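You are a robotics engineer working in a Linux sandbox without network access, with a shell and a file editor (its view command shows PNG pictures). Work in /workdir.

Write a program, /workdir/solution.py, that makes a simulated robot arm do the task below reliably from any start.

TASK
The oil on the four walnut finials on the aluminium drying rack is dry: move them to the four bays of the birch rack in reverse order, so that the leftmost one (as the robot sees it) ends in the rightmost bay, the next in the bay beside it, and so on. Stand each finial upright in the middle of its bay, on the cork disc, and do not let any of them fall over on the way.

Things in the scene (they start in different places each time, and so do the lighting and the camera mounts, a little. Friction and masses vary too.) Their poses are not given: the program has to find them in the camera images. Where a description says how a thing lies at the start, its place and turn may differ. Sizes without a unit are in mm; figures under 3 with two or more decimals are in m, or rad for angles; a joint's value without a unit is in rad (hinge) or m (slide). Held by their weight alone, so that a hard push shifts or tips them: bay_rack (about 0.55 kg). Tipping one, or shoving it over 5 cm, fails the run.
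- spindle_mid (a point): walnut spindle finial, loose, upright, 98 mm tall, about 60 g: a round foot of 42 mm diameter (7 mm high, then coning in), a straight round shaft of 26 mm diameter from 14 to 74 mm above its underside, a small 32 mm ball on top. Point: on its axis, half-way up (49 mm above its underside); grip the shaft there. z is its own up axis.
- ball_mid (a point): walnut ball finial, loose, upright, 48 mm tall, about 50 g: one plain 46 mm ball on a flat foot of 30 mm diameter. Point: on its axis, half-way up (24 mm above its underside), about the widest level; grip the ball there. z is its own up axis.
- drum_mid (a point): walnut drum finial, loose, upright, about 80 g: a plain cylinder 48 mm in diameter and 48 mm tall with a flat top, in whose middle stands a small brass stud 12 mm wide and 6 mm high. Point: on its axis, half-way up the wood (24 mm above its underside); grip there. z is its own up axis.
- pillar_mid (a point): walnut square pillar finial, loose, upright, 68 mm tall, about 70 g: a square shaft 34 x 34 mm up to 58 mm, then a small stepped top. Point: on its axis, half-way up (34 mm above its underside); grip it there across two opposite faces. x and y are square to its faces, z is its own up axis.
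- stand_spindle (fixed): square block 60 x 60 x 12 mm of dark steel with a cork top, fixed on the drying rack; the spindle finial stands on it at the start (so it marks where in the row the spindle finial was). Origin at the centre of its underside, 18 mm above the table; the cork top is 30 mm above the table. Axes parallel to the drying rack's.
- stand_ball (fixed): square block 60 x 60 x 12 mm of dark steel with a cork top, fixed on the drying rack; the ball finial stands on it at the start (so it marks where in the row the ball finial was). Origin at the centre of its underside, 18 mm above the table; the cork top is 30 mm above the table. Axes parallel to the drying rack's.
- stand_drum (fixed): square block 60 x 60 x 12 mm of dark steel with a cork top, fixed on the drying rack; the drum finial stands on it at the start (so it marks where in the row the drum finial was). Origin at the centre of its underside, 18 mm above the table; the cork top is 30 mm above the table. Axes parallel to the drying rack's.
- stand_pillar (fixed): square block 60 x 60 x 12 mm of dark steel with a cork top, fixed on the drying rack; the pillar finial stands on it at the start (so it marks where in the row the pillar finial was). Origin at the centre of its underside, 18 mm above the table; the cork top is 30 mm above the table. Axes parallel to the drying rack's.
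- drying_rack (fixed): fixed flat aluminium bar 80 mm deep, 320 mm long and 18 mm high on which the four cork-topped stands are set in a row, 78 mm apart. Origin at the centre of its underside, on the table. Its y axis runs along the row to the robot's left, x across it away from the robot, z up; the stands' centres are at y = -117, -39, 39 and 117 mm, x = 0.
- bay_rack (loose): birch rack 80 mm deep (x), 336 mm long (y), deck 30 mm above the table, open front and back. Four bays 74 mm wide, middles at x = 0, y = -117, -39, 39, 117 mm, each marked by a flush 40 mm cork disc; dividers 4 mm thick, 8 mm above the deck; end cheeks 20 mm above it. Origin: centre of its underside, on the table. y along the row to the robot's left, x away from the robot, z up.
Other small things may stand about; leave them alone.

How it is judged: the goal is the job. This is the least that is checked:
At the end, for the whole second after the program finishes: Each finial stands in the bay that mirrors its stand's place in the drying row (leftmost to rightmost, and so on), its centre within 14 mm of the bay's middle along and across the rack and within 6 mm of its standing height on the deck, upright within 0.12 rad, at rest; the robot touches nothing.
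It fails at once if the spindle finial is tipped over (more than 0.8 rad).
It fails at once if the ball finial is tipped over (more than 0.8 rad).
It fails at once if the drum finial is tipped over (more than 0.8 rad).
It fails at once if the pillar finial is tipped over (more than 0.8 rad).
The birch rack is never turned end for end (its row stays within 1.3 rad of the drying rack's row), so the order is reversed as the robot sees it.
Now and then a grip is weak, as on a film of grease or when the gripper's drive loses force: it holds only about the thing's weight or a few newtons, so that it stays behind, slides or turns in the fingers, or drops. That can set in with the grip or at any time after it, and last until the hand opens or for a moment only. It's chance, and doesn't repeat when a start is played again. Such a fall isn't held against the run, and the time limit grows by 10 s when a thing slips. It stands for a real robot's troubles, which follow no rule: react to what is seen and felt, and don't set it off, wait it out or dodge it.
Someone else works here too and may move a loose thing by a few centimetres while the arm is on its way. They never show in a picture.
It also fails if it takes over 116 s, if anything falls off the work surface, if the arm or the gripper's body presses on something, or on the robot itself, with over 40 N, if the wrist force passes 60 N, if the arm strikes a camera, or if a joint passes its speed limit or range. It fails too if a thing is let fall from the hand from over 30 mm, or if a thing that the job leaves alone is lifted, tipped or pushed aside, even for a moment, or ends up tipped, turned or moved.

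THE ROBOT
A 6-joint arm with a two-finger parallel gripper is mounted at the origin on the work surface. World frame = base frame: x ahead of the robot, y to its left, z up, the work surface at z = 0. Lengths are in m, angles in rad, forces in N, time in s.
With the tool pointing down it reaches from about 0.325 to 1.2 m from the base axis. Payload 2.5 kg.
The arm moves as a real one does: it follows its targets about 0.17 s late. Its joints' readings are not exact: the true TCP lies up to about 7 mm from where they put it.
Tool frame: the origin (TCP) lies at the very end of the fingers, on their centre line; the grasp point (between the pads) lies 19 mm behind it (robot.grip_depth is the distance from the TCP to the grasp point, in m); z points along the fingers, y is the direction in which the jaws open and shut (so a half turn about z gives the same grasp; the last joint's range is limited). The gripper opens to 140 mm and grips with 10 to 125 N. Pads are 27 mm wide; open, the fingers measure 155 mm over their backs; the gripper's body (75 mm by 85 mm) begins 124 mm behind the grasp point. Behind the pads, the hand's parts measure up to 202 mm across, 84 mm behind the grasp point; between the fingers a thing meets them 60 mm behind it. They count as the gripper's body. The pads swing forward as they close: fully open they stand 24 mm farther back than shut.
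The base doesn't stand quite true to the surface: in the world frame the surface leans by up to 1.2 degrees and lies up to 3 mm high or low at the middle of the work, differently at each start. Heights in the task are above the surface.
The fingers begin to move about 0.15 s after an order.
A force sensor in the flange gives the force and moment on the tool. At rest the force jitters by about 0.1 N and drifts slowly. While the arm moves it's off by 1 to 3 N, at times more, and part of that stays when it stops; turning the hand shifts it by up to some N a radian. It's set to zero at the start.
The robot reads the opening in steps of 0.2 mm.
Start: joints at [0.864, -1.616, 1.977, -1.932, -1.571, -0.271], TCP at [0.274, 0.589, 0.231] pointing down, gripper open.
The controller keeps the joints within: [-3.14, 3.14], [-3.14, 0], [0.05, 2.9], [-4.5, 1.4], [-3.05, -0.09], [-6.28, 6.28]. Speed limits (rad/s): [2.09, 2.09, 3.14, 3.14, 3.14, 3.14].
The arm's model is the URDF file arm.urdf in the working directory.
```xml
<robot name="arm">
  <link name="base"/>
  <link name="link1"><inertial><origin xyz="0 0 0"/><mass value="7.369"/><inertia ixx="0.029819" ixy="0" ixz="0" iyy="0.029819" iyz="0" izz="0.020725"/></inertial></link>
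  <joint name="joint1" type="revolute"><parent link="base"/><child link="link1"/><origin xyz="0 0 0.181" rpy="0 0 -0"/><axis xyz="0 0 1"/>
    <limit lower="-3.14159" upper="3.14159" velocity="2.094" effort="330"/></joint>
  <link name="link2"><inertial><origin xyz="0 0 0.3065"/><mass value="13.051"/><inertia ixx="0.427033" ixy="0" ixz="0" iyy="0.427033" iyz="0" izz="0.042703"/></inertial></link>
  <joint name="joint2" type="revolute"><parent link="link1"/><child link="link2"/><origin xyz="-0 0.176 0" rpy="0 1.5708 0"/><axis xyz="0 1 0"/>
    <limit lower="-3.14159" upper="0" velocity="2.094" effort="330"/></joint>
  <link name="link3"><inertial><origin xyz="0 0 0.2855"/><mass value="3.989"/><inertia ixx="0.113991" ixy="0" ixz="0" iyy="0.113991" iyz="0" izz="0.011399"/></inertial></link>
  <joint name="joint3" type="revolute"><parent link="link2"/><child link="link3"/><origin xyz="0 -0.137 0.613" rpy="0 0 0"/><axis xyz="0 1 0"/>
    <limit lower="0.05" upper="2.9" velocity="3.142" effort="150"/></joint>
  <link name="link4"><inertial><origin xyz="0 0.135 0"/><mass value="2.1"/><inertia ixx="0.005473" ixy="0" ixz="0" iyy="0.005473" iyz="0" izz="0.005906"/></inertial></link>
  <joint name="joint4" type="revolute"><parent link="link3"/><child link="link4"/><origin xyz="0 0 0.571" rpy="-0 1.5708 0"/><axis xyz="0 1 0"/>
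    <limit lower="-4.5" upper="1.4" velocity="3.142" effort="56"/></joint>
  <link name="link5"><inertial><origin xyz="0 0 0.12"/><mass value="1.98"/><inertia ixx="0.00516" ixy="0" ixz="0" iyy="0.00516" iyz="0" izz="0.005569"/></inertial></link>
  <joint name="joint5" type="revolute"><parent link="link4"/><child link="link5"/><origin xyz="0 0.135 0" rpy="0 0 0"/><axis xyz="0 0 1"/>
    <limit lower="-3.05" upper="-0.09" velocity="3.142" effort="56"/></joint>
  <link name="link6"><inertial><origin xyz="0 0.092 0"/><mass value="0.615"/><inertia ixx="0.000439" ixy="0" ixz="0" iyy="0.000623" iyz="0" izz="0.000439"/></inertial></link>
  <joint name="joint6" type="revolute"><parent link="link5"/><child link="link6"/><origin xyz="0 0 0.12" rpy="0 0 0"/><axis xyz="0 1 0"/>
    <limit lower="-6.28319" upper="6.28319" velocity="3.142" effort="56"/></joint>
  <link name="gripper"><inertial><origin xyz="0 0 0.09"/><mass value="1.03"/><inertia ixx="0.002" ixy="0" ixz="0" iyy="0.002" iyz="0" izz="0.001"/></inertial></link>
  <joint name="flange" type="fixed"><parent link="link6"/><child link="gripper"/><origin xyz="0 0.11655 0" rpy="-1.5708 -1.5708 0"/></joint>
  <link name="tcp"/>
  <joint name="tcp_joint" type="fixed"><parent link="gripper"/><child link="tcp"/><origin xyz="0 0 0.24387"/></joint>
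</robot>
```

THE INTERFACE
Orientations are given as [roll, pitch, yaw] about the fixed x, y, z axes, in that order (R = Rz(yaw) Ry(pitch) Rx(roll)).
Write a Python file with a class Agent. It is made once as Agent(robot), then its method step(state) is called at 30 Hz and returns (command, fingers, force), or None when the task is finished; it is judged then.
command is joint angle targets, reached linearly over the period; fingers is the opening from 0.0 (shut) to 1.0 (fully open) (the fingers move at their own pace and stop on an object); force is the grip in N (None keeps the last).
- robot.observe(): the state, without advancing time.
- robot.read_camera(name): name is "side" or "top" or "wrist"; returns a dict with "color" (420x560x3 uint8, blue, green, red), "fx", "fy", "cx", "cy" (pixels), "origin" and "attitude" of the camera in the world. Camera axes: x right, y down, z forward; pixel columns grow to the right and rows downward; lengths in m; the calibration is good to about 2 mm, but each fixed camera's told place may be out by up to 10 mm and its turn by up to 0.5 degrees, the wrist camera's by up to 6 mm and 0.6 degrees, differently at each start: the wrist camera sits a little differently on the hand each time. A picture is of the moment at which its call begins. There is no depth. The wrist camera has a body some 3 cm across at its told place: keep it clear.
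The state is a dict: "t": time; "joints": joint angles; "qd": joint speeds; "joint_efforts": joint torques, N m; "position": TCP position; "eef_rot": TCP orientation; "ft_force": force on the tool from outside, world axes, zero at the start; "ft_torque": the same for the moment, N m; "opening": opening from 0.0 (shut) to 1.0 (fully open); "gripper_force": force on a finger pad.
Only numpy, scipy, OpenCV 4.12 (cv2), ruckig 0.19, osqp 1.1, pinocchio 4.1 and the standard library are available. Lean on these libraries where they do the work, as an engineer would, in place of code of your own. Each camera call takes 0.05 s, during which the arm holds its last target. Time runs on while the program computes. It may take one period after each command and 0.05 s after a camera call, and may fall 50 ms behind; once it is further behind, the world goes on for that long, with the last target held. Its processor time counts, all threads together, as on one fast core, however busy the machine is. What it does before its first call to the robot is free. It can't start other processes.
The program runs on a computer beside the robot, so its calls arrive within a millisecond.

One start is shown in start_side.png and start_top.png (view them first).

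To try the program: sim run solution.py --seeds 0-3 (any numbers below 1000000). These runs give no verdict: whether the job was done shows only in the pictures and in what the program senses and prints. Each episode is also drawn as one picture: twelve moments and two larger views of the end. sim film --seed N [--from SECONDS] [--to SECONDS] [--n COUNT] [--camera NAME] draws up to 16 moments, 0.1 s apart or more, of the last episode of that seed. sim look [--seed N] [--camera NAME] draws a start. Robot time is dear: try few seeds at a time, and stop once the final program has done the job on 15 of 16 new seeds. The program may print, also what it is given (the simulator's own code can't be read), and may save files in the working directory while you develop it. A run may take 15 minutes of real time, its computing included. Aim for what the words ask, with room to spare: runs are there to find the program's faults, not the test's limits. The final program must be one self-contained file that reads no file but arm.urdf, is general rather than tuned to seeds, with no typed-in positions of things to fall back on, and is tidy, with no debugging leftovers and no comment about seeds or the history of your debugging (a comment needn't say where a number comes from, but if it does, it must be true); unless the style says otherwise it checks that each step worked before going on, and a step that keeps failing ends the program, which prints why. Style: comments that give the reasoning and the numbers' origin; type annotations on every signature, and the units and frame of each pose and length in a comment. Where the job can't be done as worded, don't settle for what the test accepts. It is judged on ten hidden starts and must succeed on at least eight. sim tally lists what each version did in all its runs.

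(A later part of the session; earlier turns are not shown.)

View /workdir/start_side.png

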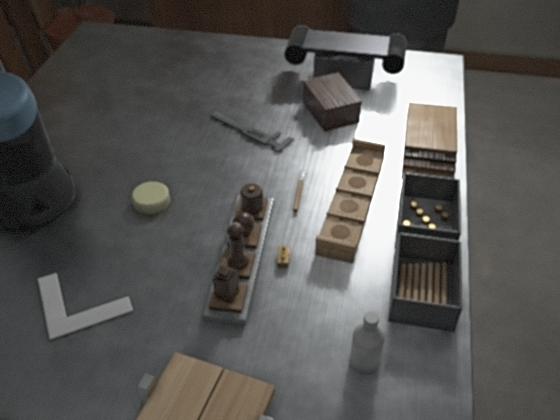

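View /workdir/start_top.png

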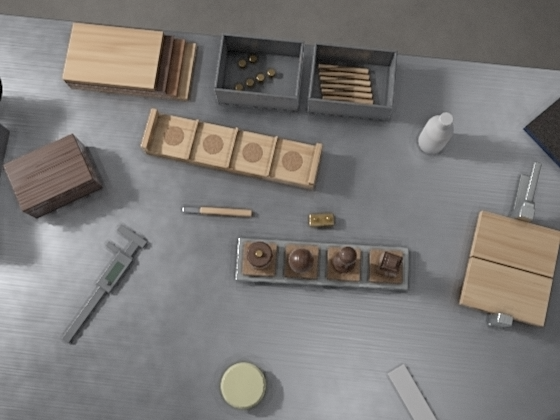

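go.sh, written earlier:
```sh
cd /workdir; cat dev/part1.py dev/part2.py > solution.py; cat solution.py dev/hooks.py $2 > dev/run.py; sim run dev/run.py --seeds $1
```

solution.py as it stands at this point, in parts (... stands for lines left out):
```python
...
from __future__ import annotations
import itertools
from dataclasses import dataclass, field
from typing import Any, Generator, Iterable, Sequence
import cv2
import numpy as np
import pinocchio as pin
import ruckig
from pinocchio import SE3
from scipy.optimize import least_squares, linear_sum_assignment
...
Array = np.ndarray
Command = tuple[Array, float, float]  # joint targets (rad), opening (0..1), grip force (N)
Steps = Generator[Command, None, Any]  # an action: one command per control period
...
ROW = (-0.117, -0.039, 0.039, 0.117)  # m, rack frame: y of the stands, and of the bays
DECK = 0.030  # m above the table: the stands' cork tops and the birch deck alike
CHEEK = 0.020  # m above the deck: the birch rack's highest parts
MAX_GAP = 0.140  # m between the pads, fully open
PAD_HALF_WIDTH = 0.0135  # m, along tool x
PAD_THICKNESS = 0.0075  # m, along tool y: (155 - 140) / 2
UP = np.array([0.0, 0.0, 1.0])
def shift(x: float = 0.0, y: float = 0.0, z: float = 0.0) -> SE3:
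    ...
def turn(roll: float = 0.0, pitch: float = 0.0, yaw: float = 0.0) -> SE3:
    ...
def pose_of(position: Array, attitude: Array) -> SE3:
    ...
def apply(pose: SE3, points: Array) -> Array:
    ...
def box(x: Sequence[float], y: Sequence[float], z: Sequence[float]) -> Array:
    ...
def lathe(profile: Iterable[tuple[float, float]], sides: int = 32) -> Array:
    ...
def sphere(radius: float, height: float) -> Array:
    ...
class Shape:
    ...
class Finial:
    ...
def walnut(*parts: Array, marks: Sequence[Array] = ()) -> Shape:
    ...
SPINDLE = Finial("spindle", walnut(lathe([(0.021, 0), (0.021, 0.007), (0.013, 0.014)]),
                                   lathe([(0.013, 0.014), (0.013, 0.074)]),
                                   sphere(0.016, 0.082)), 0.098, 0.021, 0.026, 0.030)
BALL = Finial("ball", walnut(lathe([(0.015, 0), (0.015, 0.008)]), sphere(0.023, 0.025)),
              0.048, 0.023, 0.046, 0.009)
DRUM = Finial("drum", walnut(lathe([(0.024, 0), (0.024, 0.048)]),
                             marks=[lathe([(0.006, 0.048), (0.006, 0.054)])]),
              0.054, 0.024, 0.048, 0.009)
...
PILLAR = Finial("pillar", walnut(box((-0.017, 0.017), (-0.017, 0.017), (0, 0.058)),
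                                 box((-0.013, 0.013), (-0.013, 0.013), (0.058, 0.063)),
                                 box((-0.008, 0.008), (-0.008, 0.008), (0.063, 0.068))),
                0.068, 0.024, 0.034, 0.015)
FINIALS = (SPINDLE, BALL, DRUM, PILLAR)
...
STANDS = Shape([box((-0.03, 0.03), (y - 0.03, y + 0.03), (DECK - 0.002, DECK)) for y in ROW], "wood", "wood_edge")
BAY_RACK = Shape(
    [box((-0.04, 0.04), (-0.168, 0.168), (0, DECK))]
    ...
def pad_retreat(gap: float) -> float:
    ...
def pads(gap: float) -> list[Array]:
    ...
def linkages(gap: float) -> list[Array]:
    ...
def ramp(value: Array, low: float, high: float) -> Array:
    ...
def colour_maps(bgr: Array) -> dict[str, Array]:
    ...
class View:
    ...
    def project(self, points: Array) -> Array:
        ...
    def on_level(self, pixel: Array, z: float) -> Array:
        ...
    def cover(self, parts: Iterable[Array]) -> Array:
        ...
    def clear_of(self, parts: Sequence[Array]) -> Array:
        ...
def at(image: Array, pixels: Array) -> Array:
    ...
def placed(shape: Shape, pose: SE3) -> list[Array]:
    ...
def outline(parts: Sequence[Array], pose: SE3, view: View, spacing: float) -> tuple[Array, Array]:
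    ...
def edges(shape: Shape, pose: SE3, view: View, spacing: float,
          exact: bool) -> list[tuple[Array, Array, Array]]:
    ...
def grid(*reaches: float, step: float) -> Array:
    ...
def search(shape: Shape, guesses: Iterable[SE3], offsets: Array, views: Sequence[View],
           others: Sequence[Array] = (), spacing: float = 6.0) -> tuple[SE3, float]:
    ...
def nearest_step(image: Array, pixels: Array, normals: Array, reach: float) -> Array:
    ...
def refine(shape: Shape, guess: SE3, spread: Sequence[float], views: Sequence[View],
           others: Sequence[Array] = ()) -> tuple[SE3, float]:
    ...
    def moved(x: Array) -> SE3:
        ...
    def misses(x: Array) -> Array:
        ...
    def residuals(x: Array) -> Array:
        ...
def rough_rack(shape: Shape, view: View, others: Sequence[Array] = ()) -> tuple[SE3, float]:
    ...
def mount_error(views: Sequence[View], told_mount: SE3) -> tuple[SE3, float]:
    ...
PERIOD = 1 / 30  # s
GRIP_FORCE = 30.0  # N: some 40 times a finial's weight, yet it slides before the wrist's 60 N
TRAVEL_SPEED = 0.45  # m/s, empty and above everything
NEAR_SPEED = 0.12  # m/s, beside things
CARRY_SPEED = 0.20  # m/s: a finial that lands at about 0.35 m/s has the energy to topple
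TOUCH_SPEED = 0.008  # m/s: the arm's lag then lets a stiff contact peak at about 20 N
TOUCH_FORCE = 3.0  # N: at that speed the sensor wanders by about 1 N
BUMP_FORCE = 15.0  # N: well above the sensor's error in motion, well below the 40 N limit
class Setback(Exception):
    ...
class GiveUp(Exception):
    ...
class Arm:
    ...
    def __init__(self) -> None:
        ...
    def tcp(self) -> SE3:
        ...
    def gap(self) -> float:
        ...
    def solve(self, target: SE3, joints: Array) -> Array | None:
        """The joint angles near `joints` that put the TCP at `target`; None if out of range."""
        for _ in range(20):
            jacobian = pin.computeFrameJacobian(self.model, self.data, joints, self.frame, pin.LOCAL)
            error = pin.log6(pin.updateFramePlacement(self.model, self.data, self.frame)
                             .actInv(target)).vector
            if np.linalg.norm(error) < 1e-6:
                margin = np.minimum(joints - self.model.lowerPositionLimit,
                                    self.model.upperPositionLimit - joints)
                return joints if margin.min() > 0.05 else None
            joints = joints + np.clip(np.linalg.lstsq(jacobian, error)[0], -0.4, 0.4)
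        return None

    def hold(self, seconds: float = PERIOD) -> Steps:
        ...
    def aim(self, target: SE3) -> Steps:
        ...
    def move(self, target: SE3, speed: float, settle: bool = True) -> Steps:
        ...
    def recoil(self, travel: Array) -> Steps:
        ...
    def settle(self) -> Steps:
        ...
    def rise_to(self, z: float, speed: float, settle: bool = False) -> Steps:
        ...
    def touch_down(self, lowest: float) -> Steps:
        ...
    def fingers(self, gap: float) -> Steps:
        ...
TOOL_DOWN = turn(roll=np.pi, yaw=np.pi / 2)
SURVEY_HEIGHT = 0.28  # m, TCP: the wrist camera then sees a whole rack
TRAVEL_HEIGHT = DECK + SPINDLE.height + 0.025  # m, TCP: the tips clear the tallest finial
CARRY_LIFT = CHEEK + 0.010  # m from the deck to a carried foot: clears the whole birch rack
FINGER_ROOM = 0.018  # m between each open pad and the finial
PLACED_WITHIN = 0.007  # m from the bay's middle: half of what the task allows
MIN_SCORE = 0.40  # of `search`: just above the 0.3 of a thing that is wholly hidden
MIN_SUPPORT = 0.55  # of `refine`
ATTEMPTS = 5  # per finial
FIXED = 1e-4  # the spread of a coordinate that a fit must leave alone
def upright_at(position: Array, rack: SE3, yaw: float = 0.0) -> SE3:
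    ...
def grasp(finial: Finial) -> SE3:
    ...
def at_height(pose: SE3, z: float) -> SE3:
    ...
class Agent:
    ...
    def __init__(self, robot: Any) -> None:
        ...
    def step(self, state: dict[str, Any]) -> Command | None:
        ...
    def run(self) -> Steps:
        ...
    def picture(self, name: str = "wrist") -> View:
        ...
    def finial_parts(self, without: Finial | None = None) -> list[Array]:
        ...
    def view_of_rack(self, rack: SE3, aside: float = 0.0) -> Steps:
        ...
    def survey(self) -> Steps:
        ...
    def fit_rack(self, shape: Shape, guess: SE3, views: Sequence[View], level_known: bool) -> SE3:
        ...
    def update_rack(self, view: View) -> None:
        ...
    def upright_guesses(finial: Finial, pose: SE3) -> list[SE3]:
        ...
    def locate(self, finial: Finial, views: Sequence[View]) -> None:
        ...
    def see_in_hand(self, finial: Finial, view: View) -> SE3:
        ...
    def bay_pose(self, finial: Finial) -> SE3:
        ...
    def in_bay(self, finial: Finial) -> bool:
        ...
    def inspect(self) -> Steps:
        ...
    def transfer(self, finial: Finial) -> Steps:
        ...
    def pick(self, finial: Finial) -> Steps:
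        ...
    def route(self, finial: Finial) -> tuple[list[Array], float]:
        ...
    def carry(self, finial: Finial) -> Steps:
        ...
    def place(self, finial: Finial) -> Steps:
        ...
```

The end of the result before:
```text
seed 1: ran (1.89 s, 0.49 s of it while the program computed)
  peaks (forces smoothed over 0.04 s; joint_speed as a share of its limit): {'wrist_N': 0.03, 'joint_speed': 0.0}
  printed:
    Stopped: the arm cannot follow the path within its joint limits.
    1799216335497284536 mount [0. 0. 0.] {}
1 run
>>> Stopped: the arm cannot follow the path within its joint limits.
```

```bash
cd /workdir; python3 - <<'E'
s=open('dev/part2.py').read()
s=s.replace("""            error = pin.log6(pin.updateFramePlacement(self.model, self.data, self.frame)
                             .actInv(target)).vector
""","""            pin.framesForwardKinematics(self.model, self.data, joints)
            error = pin.log6(self.data.oMf[self.frame].actInv(target)).vector
""")
open('dev/part2.py','w').write(s)
E
cat dev/part1.py dev/part2.py > solution.py; python3 - <<'E'
from solution import *
a=Arm();q=np.array([0.864, -1.616, 1.977, -1.932, -1.571, -0.271]);pin.framesForwardKinematics(a.model,a.data,q);a.joints=q;a.goal=a.data.oMf[a.frame].copy()
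a.state={'ft_force':np.zeros(3),'opening':1}
for t in (shift(z=.05)*a.goal,shift(.45,-.2,.28)*TOOL_DOWN):
    Q=np.array([c[0] for c in a.move(t,.45,False)]);print(len(Q),abs(np.diff(Q,axis=0)).max(0)*30,a.goal.translation)
E
bash dev/go.sh 1-1; cat $(ls data/r_*.txt|tail -1)
```

```text
18 [6.66133815e-15 9.29802920e-02 2.27053458e-01 3.20033750e-01
 6.66133815e-15 1.33226763e-14] [0.27463249 0.58941862 0.28129264]
69 [1.19740579e+00 5.98263829e-01 4.64485084e-01 2.19354021e-01
 2.65161184e-04 1.43991256e+00] [ 0.45 -0.2   0.28]
seed 1: ran (51.48 s, 1.03 s of it while the program computed)
  peaks (forces smoothed over 0.04 s; joint_speed as a share of its limit): {'wrist_N': 4.08, 'joint_speed': 0.5}
  printed:
    11.9 s, pillar: it slid in the fingers; trying again.
    28.9 s, drum: it slid in the fingers; trying again.
    32.6 s, drum: it does not stand where it was seen before; trying again.
    39.4 s, drum: it slid in the fingers; trying again.
    42.0 s, drum: it does not stand where it was seen before; trying again.
    48.8 s, drum: it slid in the fingers; trying again.
    Stopped: the drum finial is not in its bay after 5 attempts.
    1799216353412529081 mount [ 0.2  3.7 -0.3] {'ball': (np.int64(3), [164.0, -306.2, -0.4]), 'spindle': (np.int64(2), [153.9, -150.8, -0.5]), 'pillar': (np.int64(1), [0.6, -6.1, -0.0]), 'drum': (np.int64(0), [121.1, 162.5, -0.7])}
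seed 1 drawn, picture: /workdir/pics/film_7_1.png
1 run
  5.4 #4 mount_error pads [-0.2 -3.7  0.3][ 0.1 -0.  -0.1] sc 0.59 su 0.95
  5.4 #4 fit_rack stands [607.7 -84.5   6.1][-0.2 -0.1  6.6] sc 0.74 su 0.85
  5.4 #4 fit_rack rack [463.4 -12.    6.6][-0.1  0.  -0.9] sc 0.71 su 0.99
  6.8 #5 locate pillar [603.6 -47.4  36. ][-0.2 -0.1 18.3] sc 0.67 su 0.88
  7.7 #6 locate pillar [603.5 -47.5  36. ][-0.2 -0.1 20. ] sc 0.65 su 0.87
  8.8 #7 locate pillar [602.8 -47.5  36. ][-0.2 -0.1 18.7] sc 0.59 su 0.82
 10.0 #8 see_in_hand pillar slip[-0.4 -2.9 -8.5][ 0.3 -0.  -0. ] gap 33.3 F 29 sc 0.45 su 1.00
 11.9 touch False after 8.0
>>> 11.9 s, pillar: it slid in the fingers; trying again.
 13.8 #9 locate pillar [605.9 -46.4  36. ][-0.2 -0.1 19.6] sc 0.65 su 0.93
 14.7 #10 locate pillar [605.7 -46.2  36. ][-0.2 -0.1 19.8] sc 0.60 su 0.87
 15.7 #11 locate pillar [605.4 -46.4  36. ][-0.2 -0.1 19.5] sc 0.60 su 0.87
 17.0 #12 see_in_hand pillar slip[ 0.2 -0.2  3.1][-3.5 -0.  -0. ] gap 33.3 F 29 sc 0.46 su 0.86
 17.0 route [[606.0, -46.0], [463.0, -51.0], [463.0, -51.0]] 67
 18.4 #13 see_in_hand pillar slip[ -0.1   3.8 -10. ][10.7  0.   0. ] gap 33.3 F 29 sc 0.44 su 0.65
 18.4 #13 fit_rack rack [461.9 -12.    6.6][-0.1  0.  -0.9] sc 0.37 su 0.92
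 18.4 #14 see_in_hand pillar slip[ 0.2  4.1 -9.5][10.6  0.   0. ] gap 33.3 F 29 sc 0.43 su 0.60
 18.4 #14 fit_rack rack [461.9 -12.    6.6][-0.1  0.  -0.9] sc 0.47 su 0.92
 19.5 #15 see_in_hand pillar slip[-0.7  4.6 -9.5][11.4 -0.   0. ] gap 33.3 F 29 sc 0.43 su 0.61
 19.5 #15 fit_rack rack [461.9 -11.2   6.6][-0.1  0.  -0.8] sc 0.45 su 0.88
 21.2 touch False after 10.9
 22.6 #16 fit_rack rack [461.8 -11.2   6.6][-0.1  0.  -0.8] sc 0.62 su 0.97
 22.6 #16 locate pillar [461.7 -56.2  36.7][-0.1 -0.1  0.2] sc 0.50 su 0.89
 23.9 #17 locate drum [596.3  35.4  35.8][-0.2 -0.1  6.6] sc 0.81 su 0.68
 25.0 #18 locate drum [595.9  34.6  35.8][-0.2 -0.1  6.6] sc 0.62 su 0.58
 26.0 #19 locate drum [595.6  34.8  35.8][-0.2 -0.1  6.6] sc 0.51 su 0.62
 27.2 #20 see_in_hand drum slip[ -0.3  -2.9 -17.5][ 5.5 -0.  -0. ] gap 46.3 F 30 sc 0.67 su 0.82
 28.9 touch False after 8.0
>>> 28.9 s, drum: it slid in the fingers; trying again.
 30.6 #21 locate drum [590.2  34.5  35.8][-0.2 -0.1  6.6] sc 0.82 su 0.71
 31.6 #22 locate drum [589.8  33.7  35.8][-0.2 -0.1  6.6] sc 0.67 su 0.56
 32.6 #23 locate drum [589.8  33.9  35.8][-0.2 -0.1  6.6] sc 0.50 su 0.54
>>> 32.6 s, drum: it does not stand where it was seen before; trying again.
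 34.4 #24 locate drum [590.4  34.7  35.8][-0.2 -0.1  6.6] sc 0.81 su 0.69
 35.4 #25 locate drum [589.9  33.8  35.8][-0.2 -0.1  6.6] sc 0.66 su 0.59
 36.4 #26 locate drum [589.9  33.8  35.8][-0.2 -0.1  6.6] sc 0.48 su 0.58
 37.6 #27 see_in_hand drum slip[ -0.2  -3.1 -17.4][ 5. -0. -0.] gap 46.3 F 30 sc 0.67 su 0.83
 39.4 touch False after 8.0
>>> 39.4 s, drum: it slid in the fingers; trying again.
 41.0 #28 locate drum [583.9  34.4  35.7][-0.2 -0.1  6.6] sc 0.78 su 0.72
 42.0 #29 locate drum [583.7  32.5  35.7][-0.2 -0.1  6.6] sc 0.64 su 0.55
>>> 42.0 s, drum: it does not stand where it was seen before; trying again.
 43.3 #30 locate drum [583.9  34.5  35.7][-0.2 -0.1  6.6] sc 0.75 su 0.72
 44.3 #31 locate drum [583.3  35.9  35.7][-0.2 -0.1  6.6] sc 0.67 su 0.57
 45.3 #32 locate drum [583.6  32.9  35.7][-0.2 -0.1  6.6] sc 0.49 su 0.60
 45.8 #33 locate drum [583.6  32.7  35.7][-0.2 -0.1  6.6] sc 0.48 su 0.59
 47.0 #34 see_in_hand drum slip[ -0.   -3.2 -17.4][5.3 0.  0. ] gap 46.3 F 30 sc 0.65 su 0.82
 48.8 touch False after 8.0
>>> 48.8 s, drum: it slid in the fingers; trying again.
>>> Stopped: the drum finial is not in its bay after 5 attempts.
```

```bash
cd /workdir; cat > dev/ov.py <<'E'
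import sys,glob,pickle;sys.path.insert(0,'/workdir')
from solution import *
def load(tag):
    f=open(sorted(glob.glob('/workdir/data/r_*.pkl'))[int(tag)] if len(str(tag))<5 else glob.glob(f'/workdir/data/r_*{tag}*.pkl')[0],'rb');L=[]
    while True:
        try:L.append(pickle.load(f))
        except EOFError:return L
def view(d):
    c=d['shot'];tcp=pose_of(d['st']['position'],d['st']['eef_rot']);g=d['st']['opening']*.14
    v=View(colour_maps(c['color']),np.array([c['fx'],c['fy']]),np.array([c['cx'],c['cy']]),pose_of(c['origin'],c['attitude']),[apply(tcp,p) for p in pads(g)+linkages(g)])
    if d['name']=='wrist':v.pose=tcp*SE3(d['fix'])*tcp.inverse()*v.pose
    return v,tcp
SH={f.name:f.shape for f in FINIALS};SH.update(stands=STANDS,rack=BAY_RACK)
def draw(im,view,shape,pose,col=(0,255,0),k=2):
    for _,p,n in edges(shape,pose,view,4.,True):
        for u in view.project(apply(pose,p)): cv2.circle(im,tuple(np.round(((u+.5)*k-.5)*16).astype(int)),13,col,-1,cv2.LINE_AA,4)
def big(im,k=2): return cv2.resize(im,None,fx=k,fy=k,interpolation=cv2.INTER_CUBIC)
def sheet(out,n=4):
    while len(out)%n:out.append(out[0]*0)
    cv2.imwrite('/workdir/pics/m.png',np.vstack([np.hstack(out[i:i+n]) for i in range(0,len(out),n)]))
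if __name__=='__main__':
    L=load(sys.argv[1]);out=[];full=sys.argv[2]=='f'
    for i in map(int,sys.argv[2+full:]):
        d=L[i];v,_=view(d);im=big(d['shot']['color'])
        for n,p,_ in d['fits']:
            if n in SH:draw(im,v,SH[n],SE3(p))
        im=cv2.resize(im,None,fx=.75,fy=.75,interpolation=cv2.INTER_AREA) if full else im[280:,320:800].copy()
        cv2.putText(im,str(i),(5,25),0,.8,(0,255,255),2);out.append(im)
    sheet(out,2 if full else 4)
E
python3 dev/ov.py -1 7 8 12 13 15 18 19 20
```

View /workdir/pics/m.png

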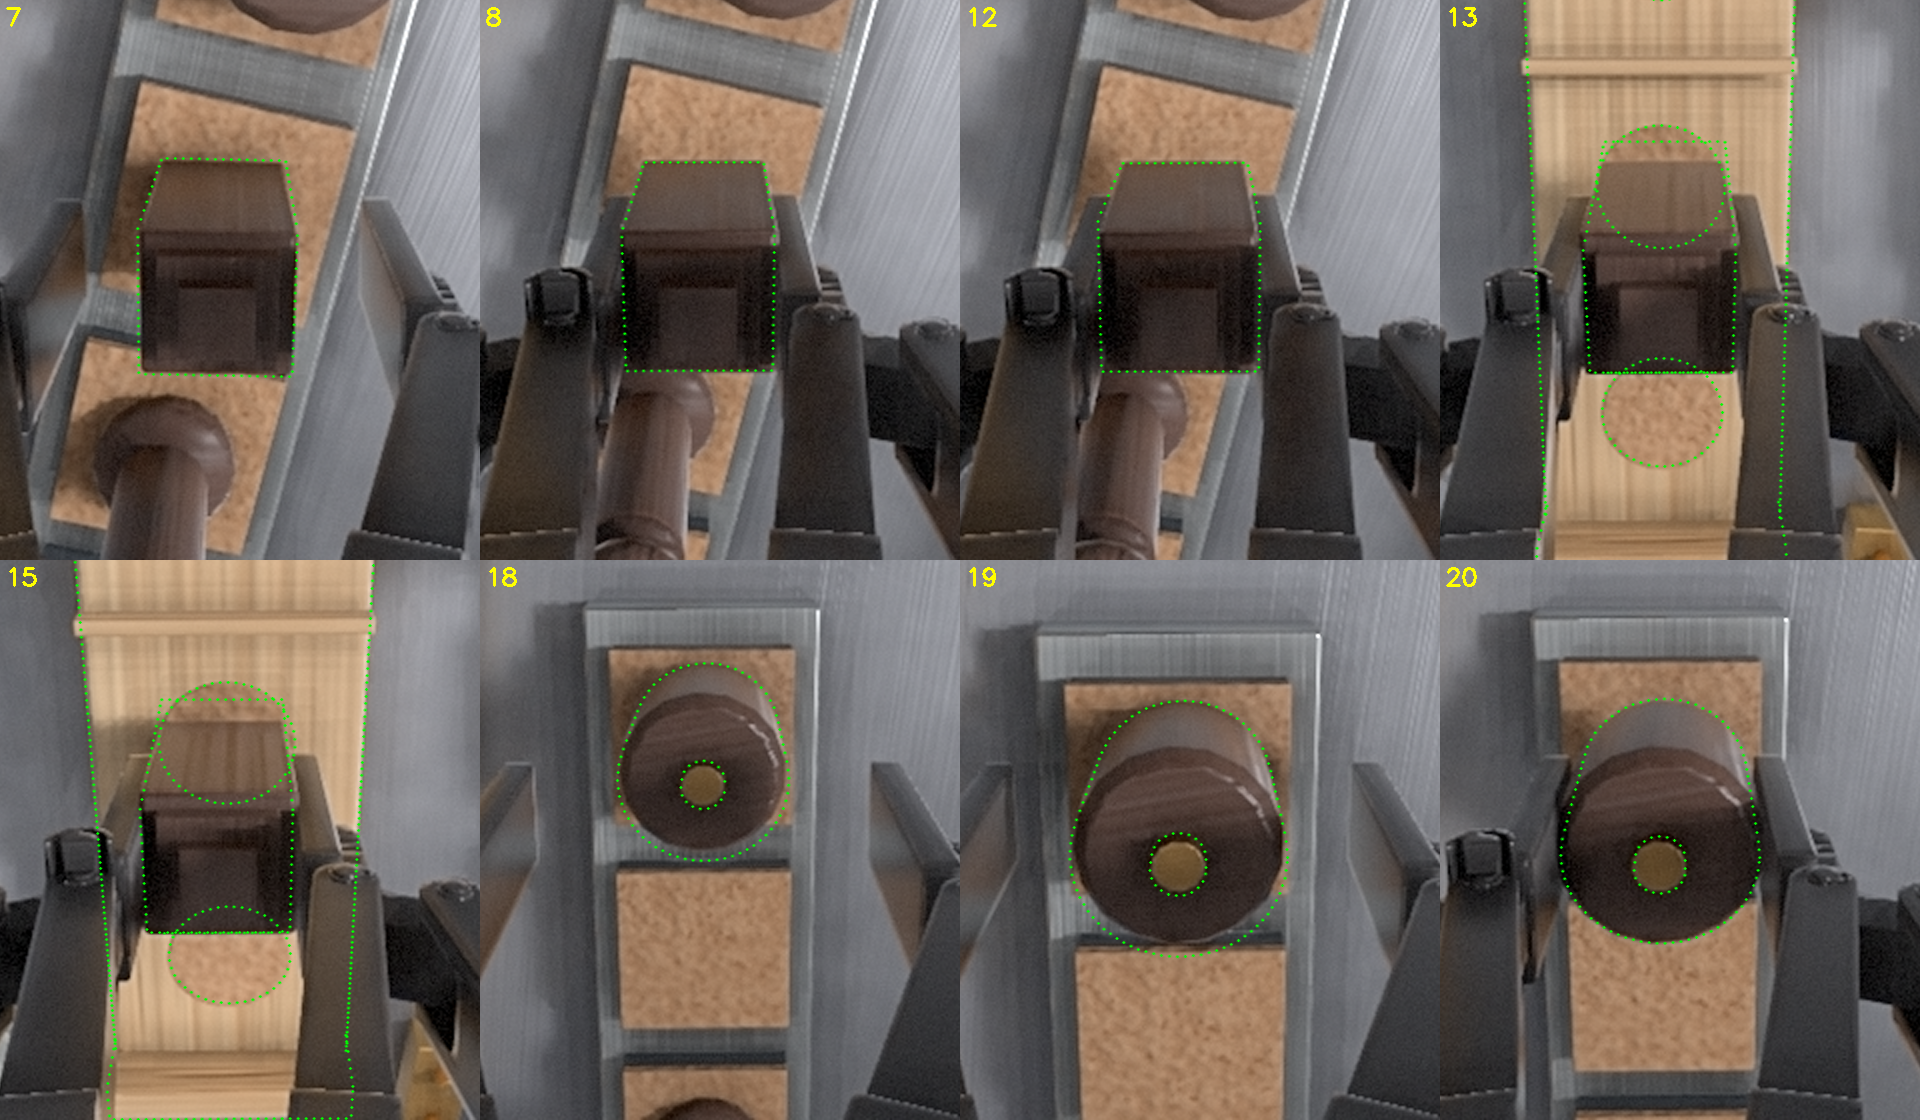

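```bash
cd /workdir; cat > dev/t9.py <<'E'
import sys,glob,pickle,time;sys.path.insert(0,'dev')
from ov import *
np.set_printoptions(suppress=True)
Ls=[pickle.load(open(f,'rb')) for f in sorted(glob.glob('data/c_*'))]
def mk(c): return View(colour_maps(c['color']),np.array([c['fx'],c['fy']]),np.array([c['cx'],c['cy']]),pose_of(c['origin'],c['attitude']))
crops={f.name:[] for f in FINIALS}
for n,L in enumerate(Ls):
  top=mk(L[0]['top']);dry,s1=rough_rack(STANDS,top)
  V=[mk(d['wrist']) for d in L];T=[pose_of(d['st']['position'],d['st']['eef_rot']) for d in L]
  E,s=mount_error(V[:2],T[0].inverse()*V[0].pose)
  for v,tt,d in zip(V,T,L):
        v.pose=tt*E*tt.inverse()*v.pose;g=d['st']['opening']*.14;v.hand=[apply(tt,p) for p in pads(g)+linkages(g)]
  q,sc=search(STANDS,[dry*turn(yaw=a) for a in np.arange(-.09,.1,.03)],grid(.04,.04,0,step=.004),[V[1]],spacing=14)
  D,su=refine(STANDS,q,(.005,.005,.01,.012,.012,.03),[V[1],V[3],V[4]])
  found=[[search(f.shape,Agent.upright_guesses(f,D*shift(0,y,DECK)),grid(.012,.012,0,step=.002),[V[1],V[6]]) for f in FINIALS] for y in ROW]
  for k,j in zip(*linear_sum_assignment(np.array([[s for _,s in r] for r in found]),maximize=True)):
    f=FINIALS[j]
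    for i in (5-k,7):
        if i==7 and (n>1 or k==3 and n==1): continue
        p,su=refine(f.shape,found[k][j][0],(.004,.004,1e-4,1e-4,1e-4,.2 if f is PILLAR else 1e-4),[V[i]])
        im=big(np.clip(L[i]['wrist']['color']*1.3,0,255).astype(np.uint8),3);draw(im,V[i],f.shape,p,k=3);c=V[i].project(apply(p,np.array([0,0,f.height/2])))*3
        crops[f.name].append(cv2.getRectSubPix(im,(420,420),tuple(map(float,c))))
sheet([c for f in FINIALS for c in (crops[f.name]+[crops[f.name][0]*0])[:5]],5)
E
python3 dev/t9.py
```

View /workdir/pics/m.png

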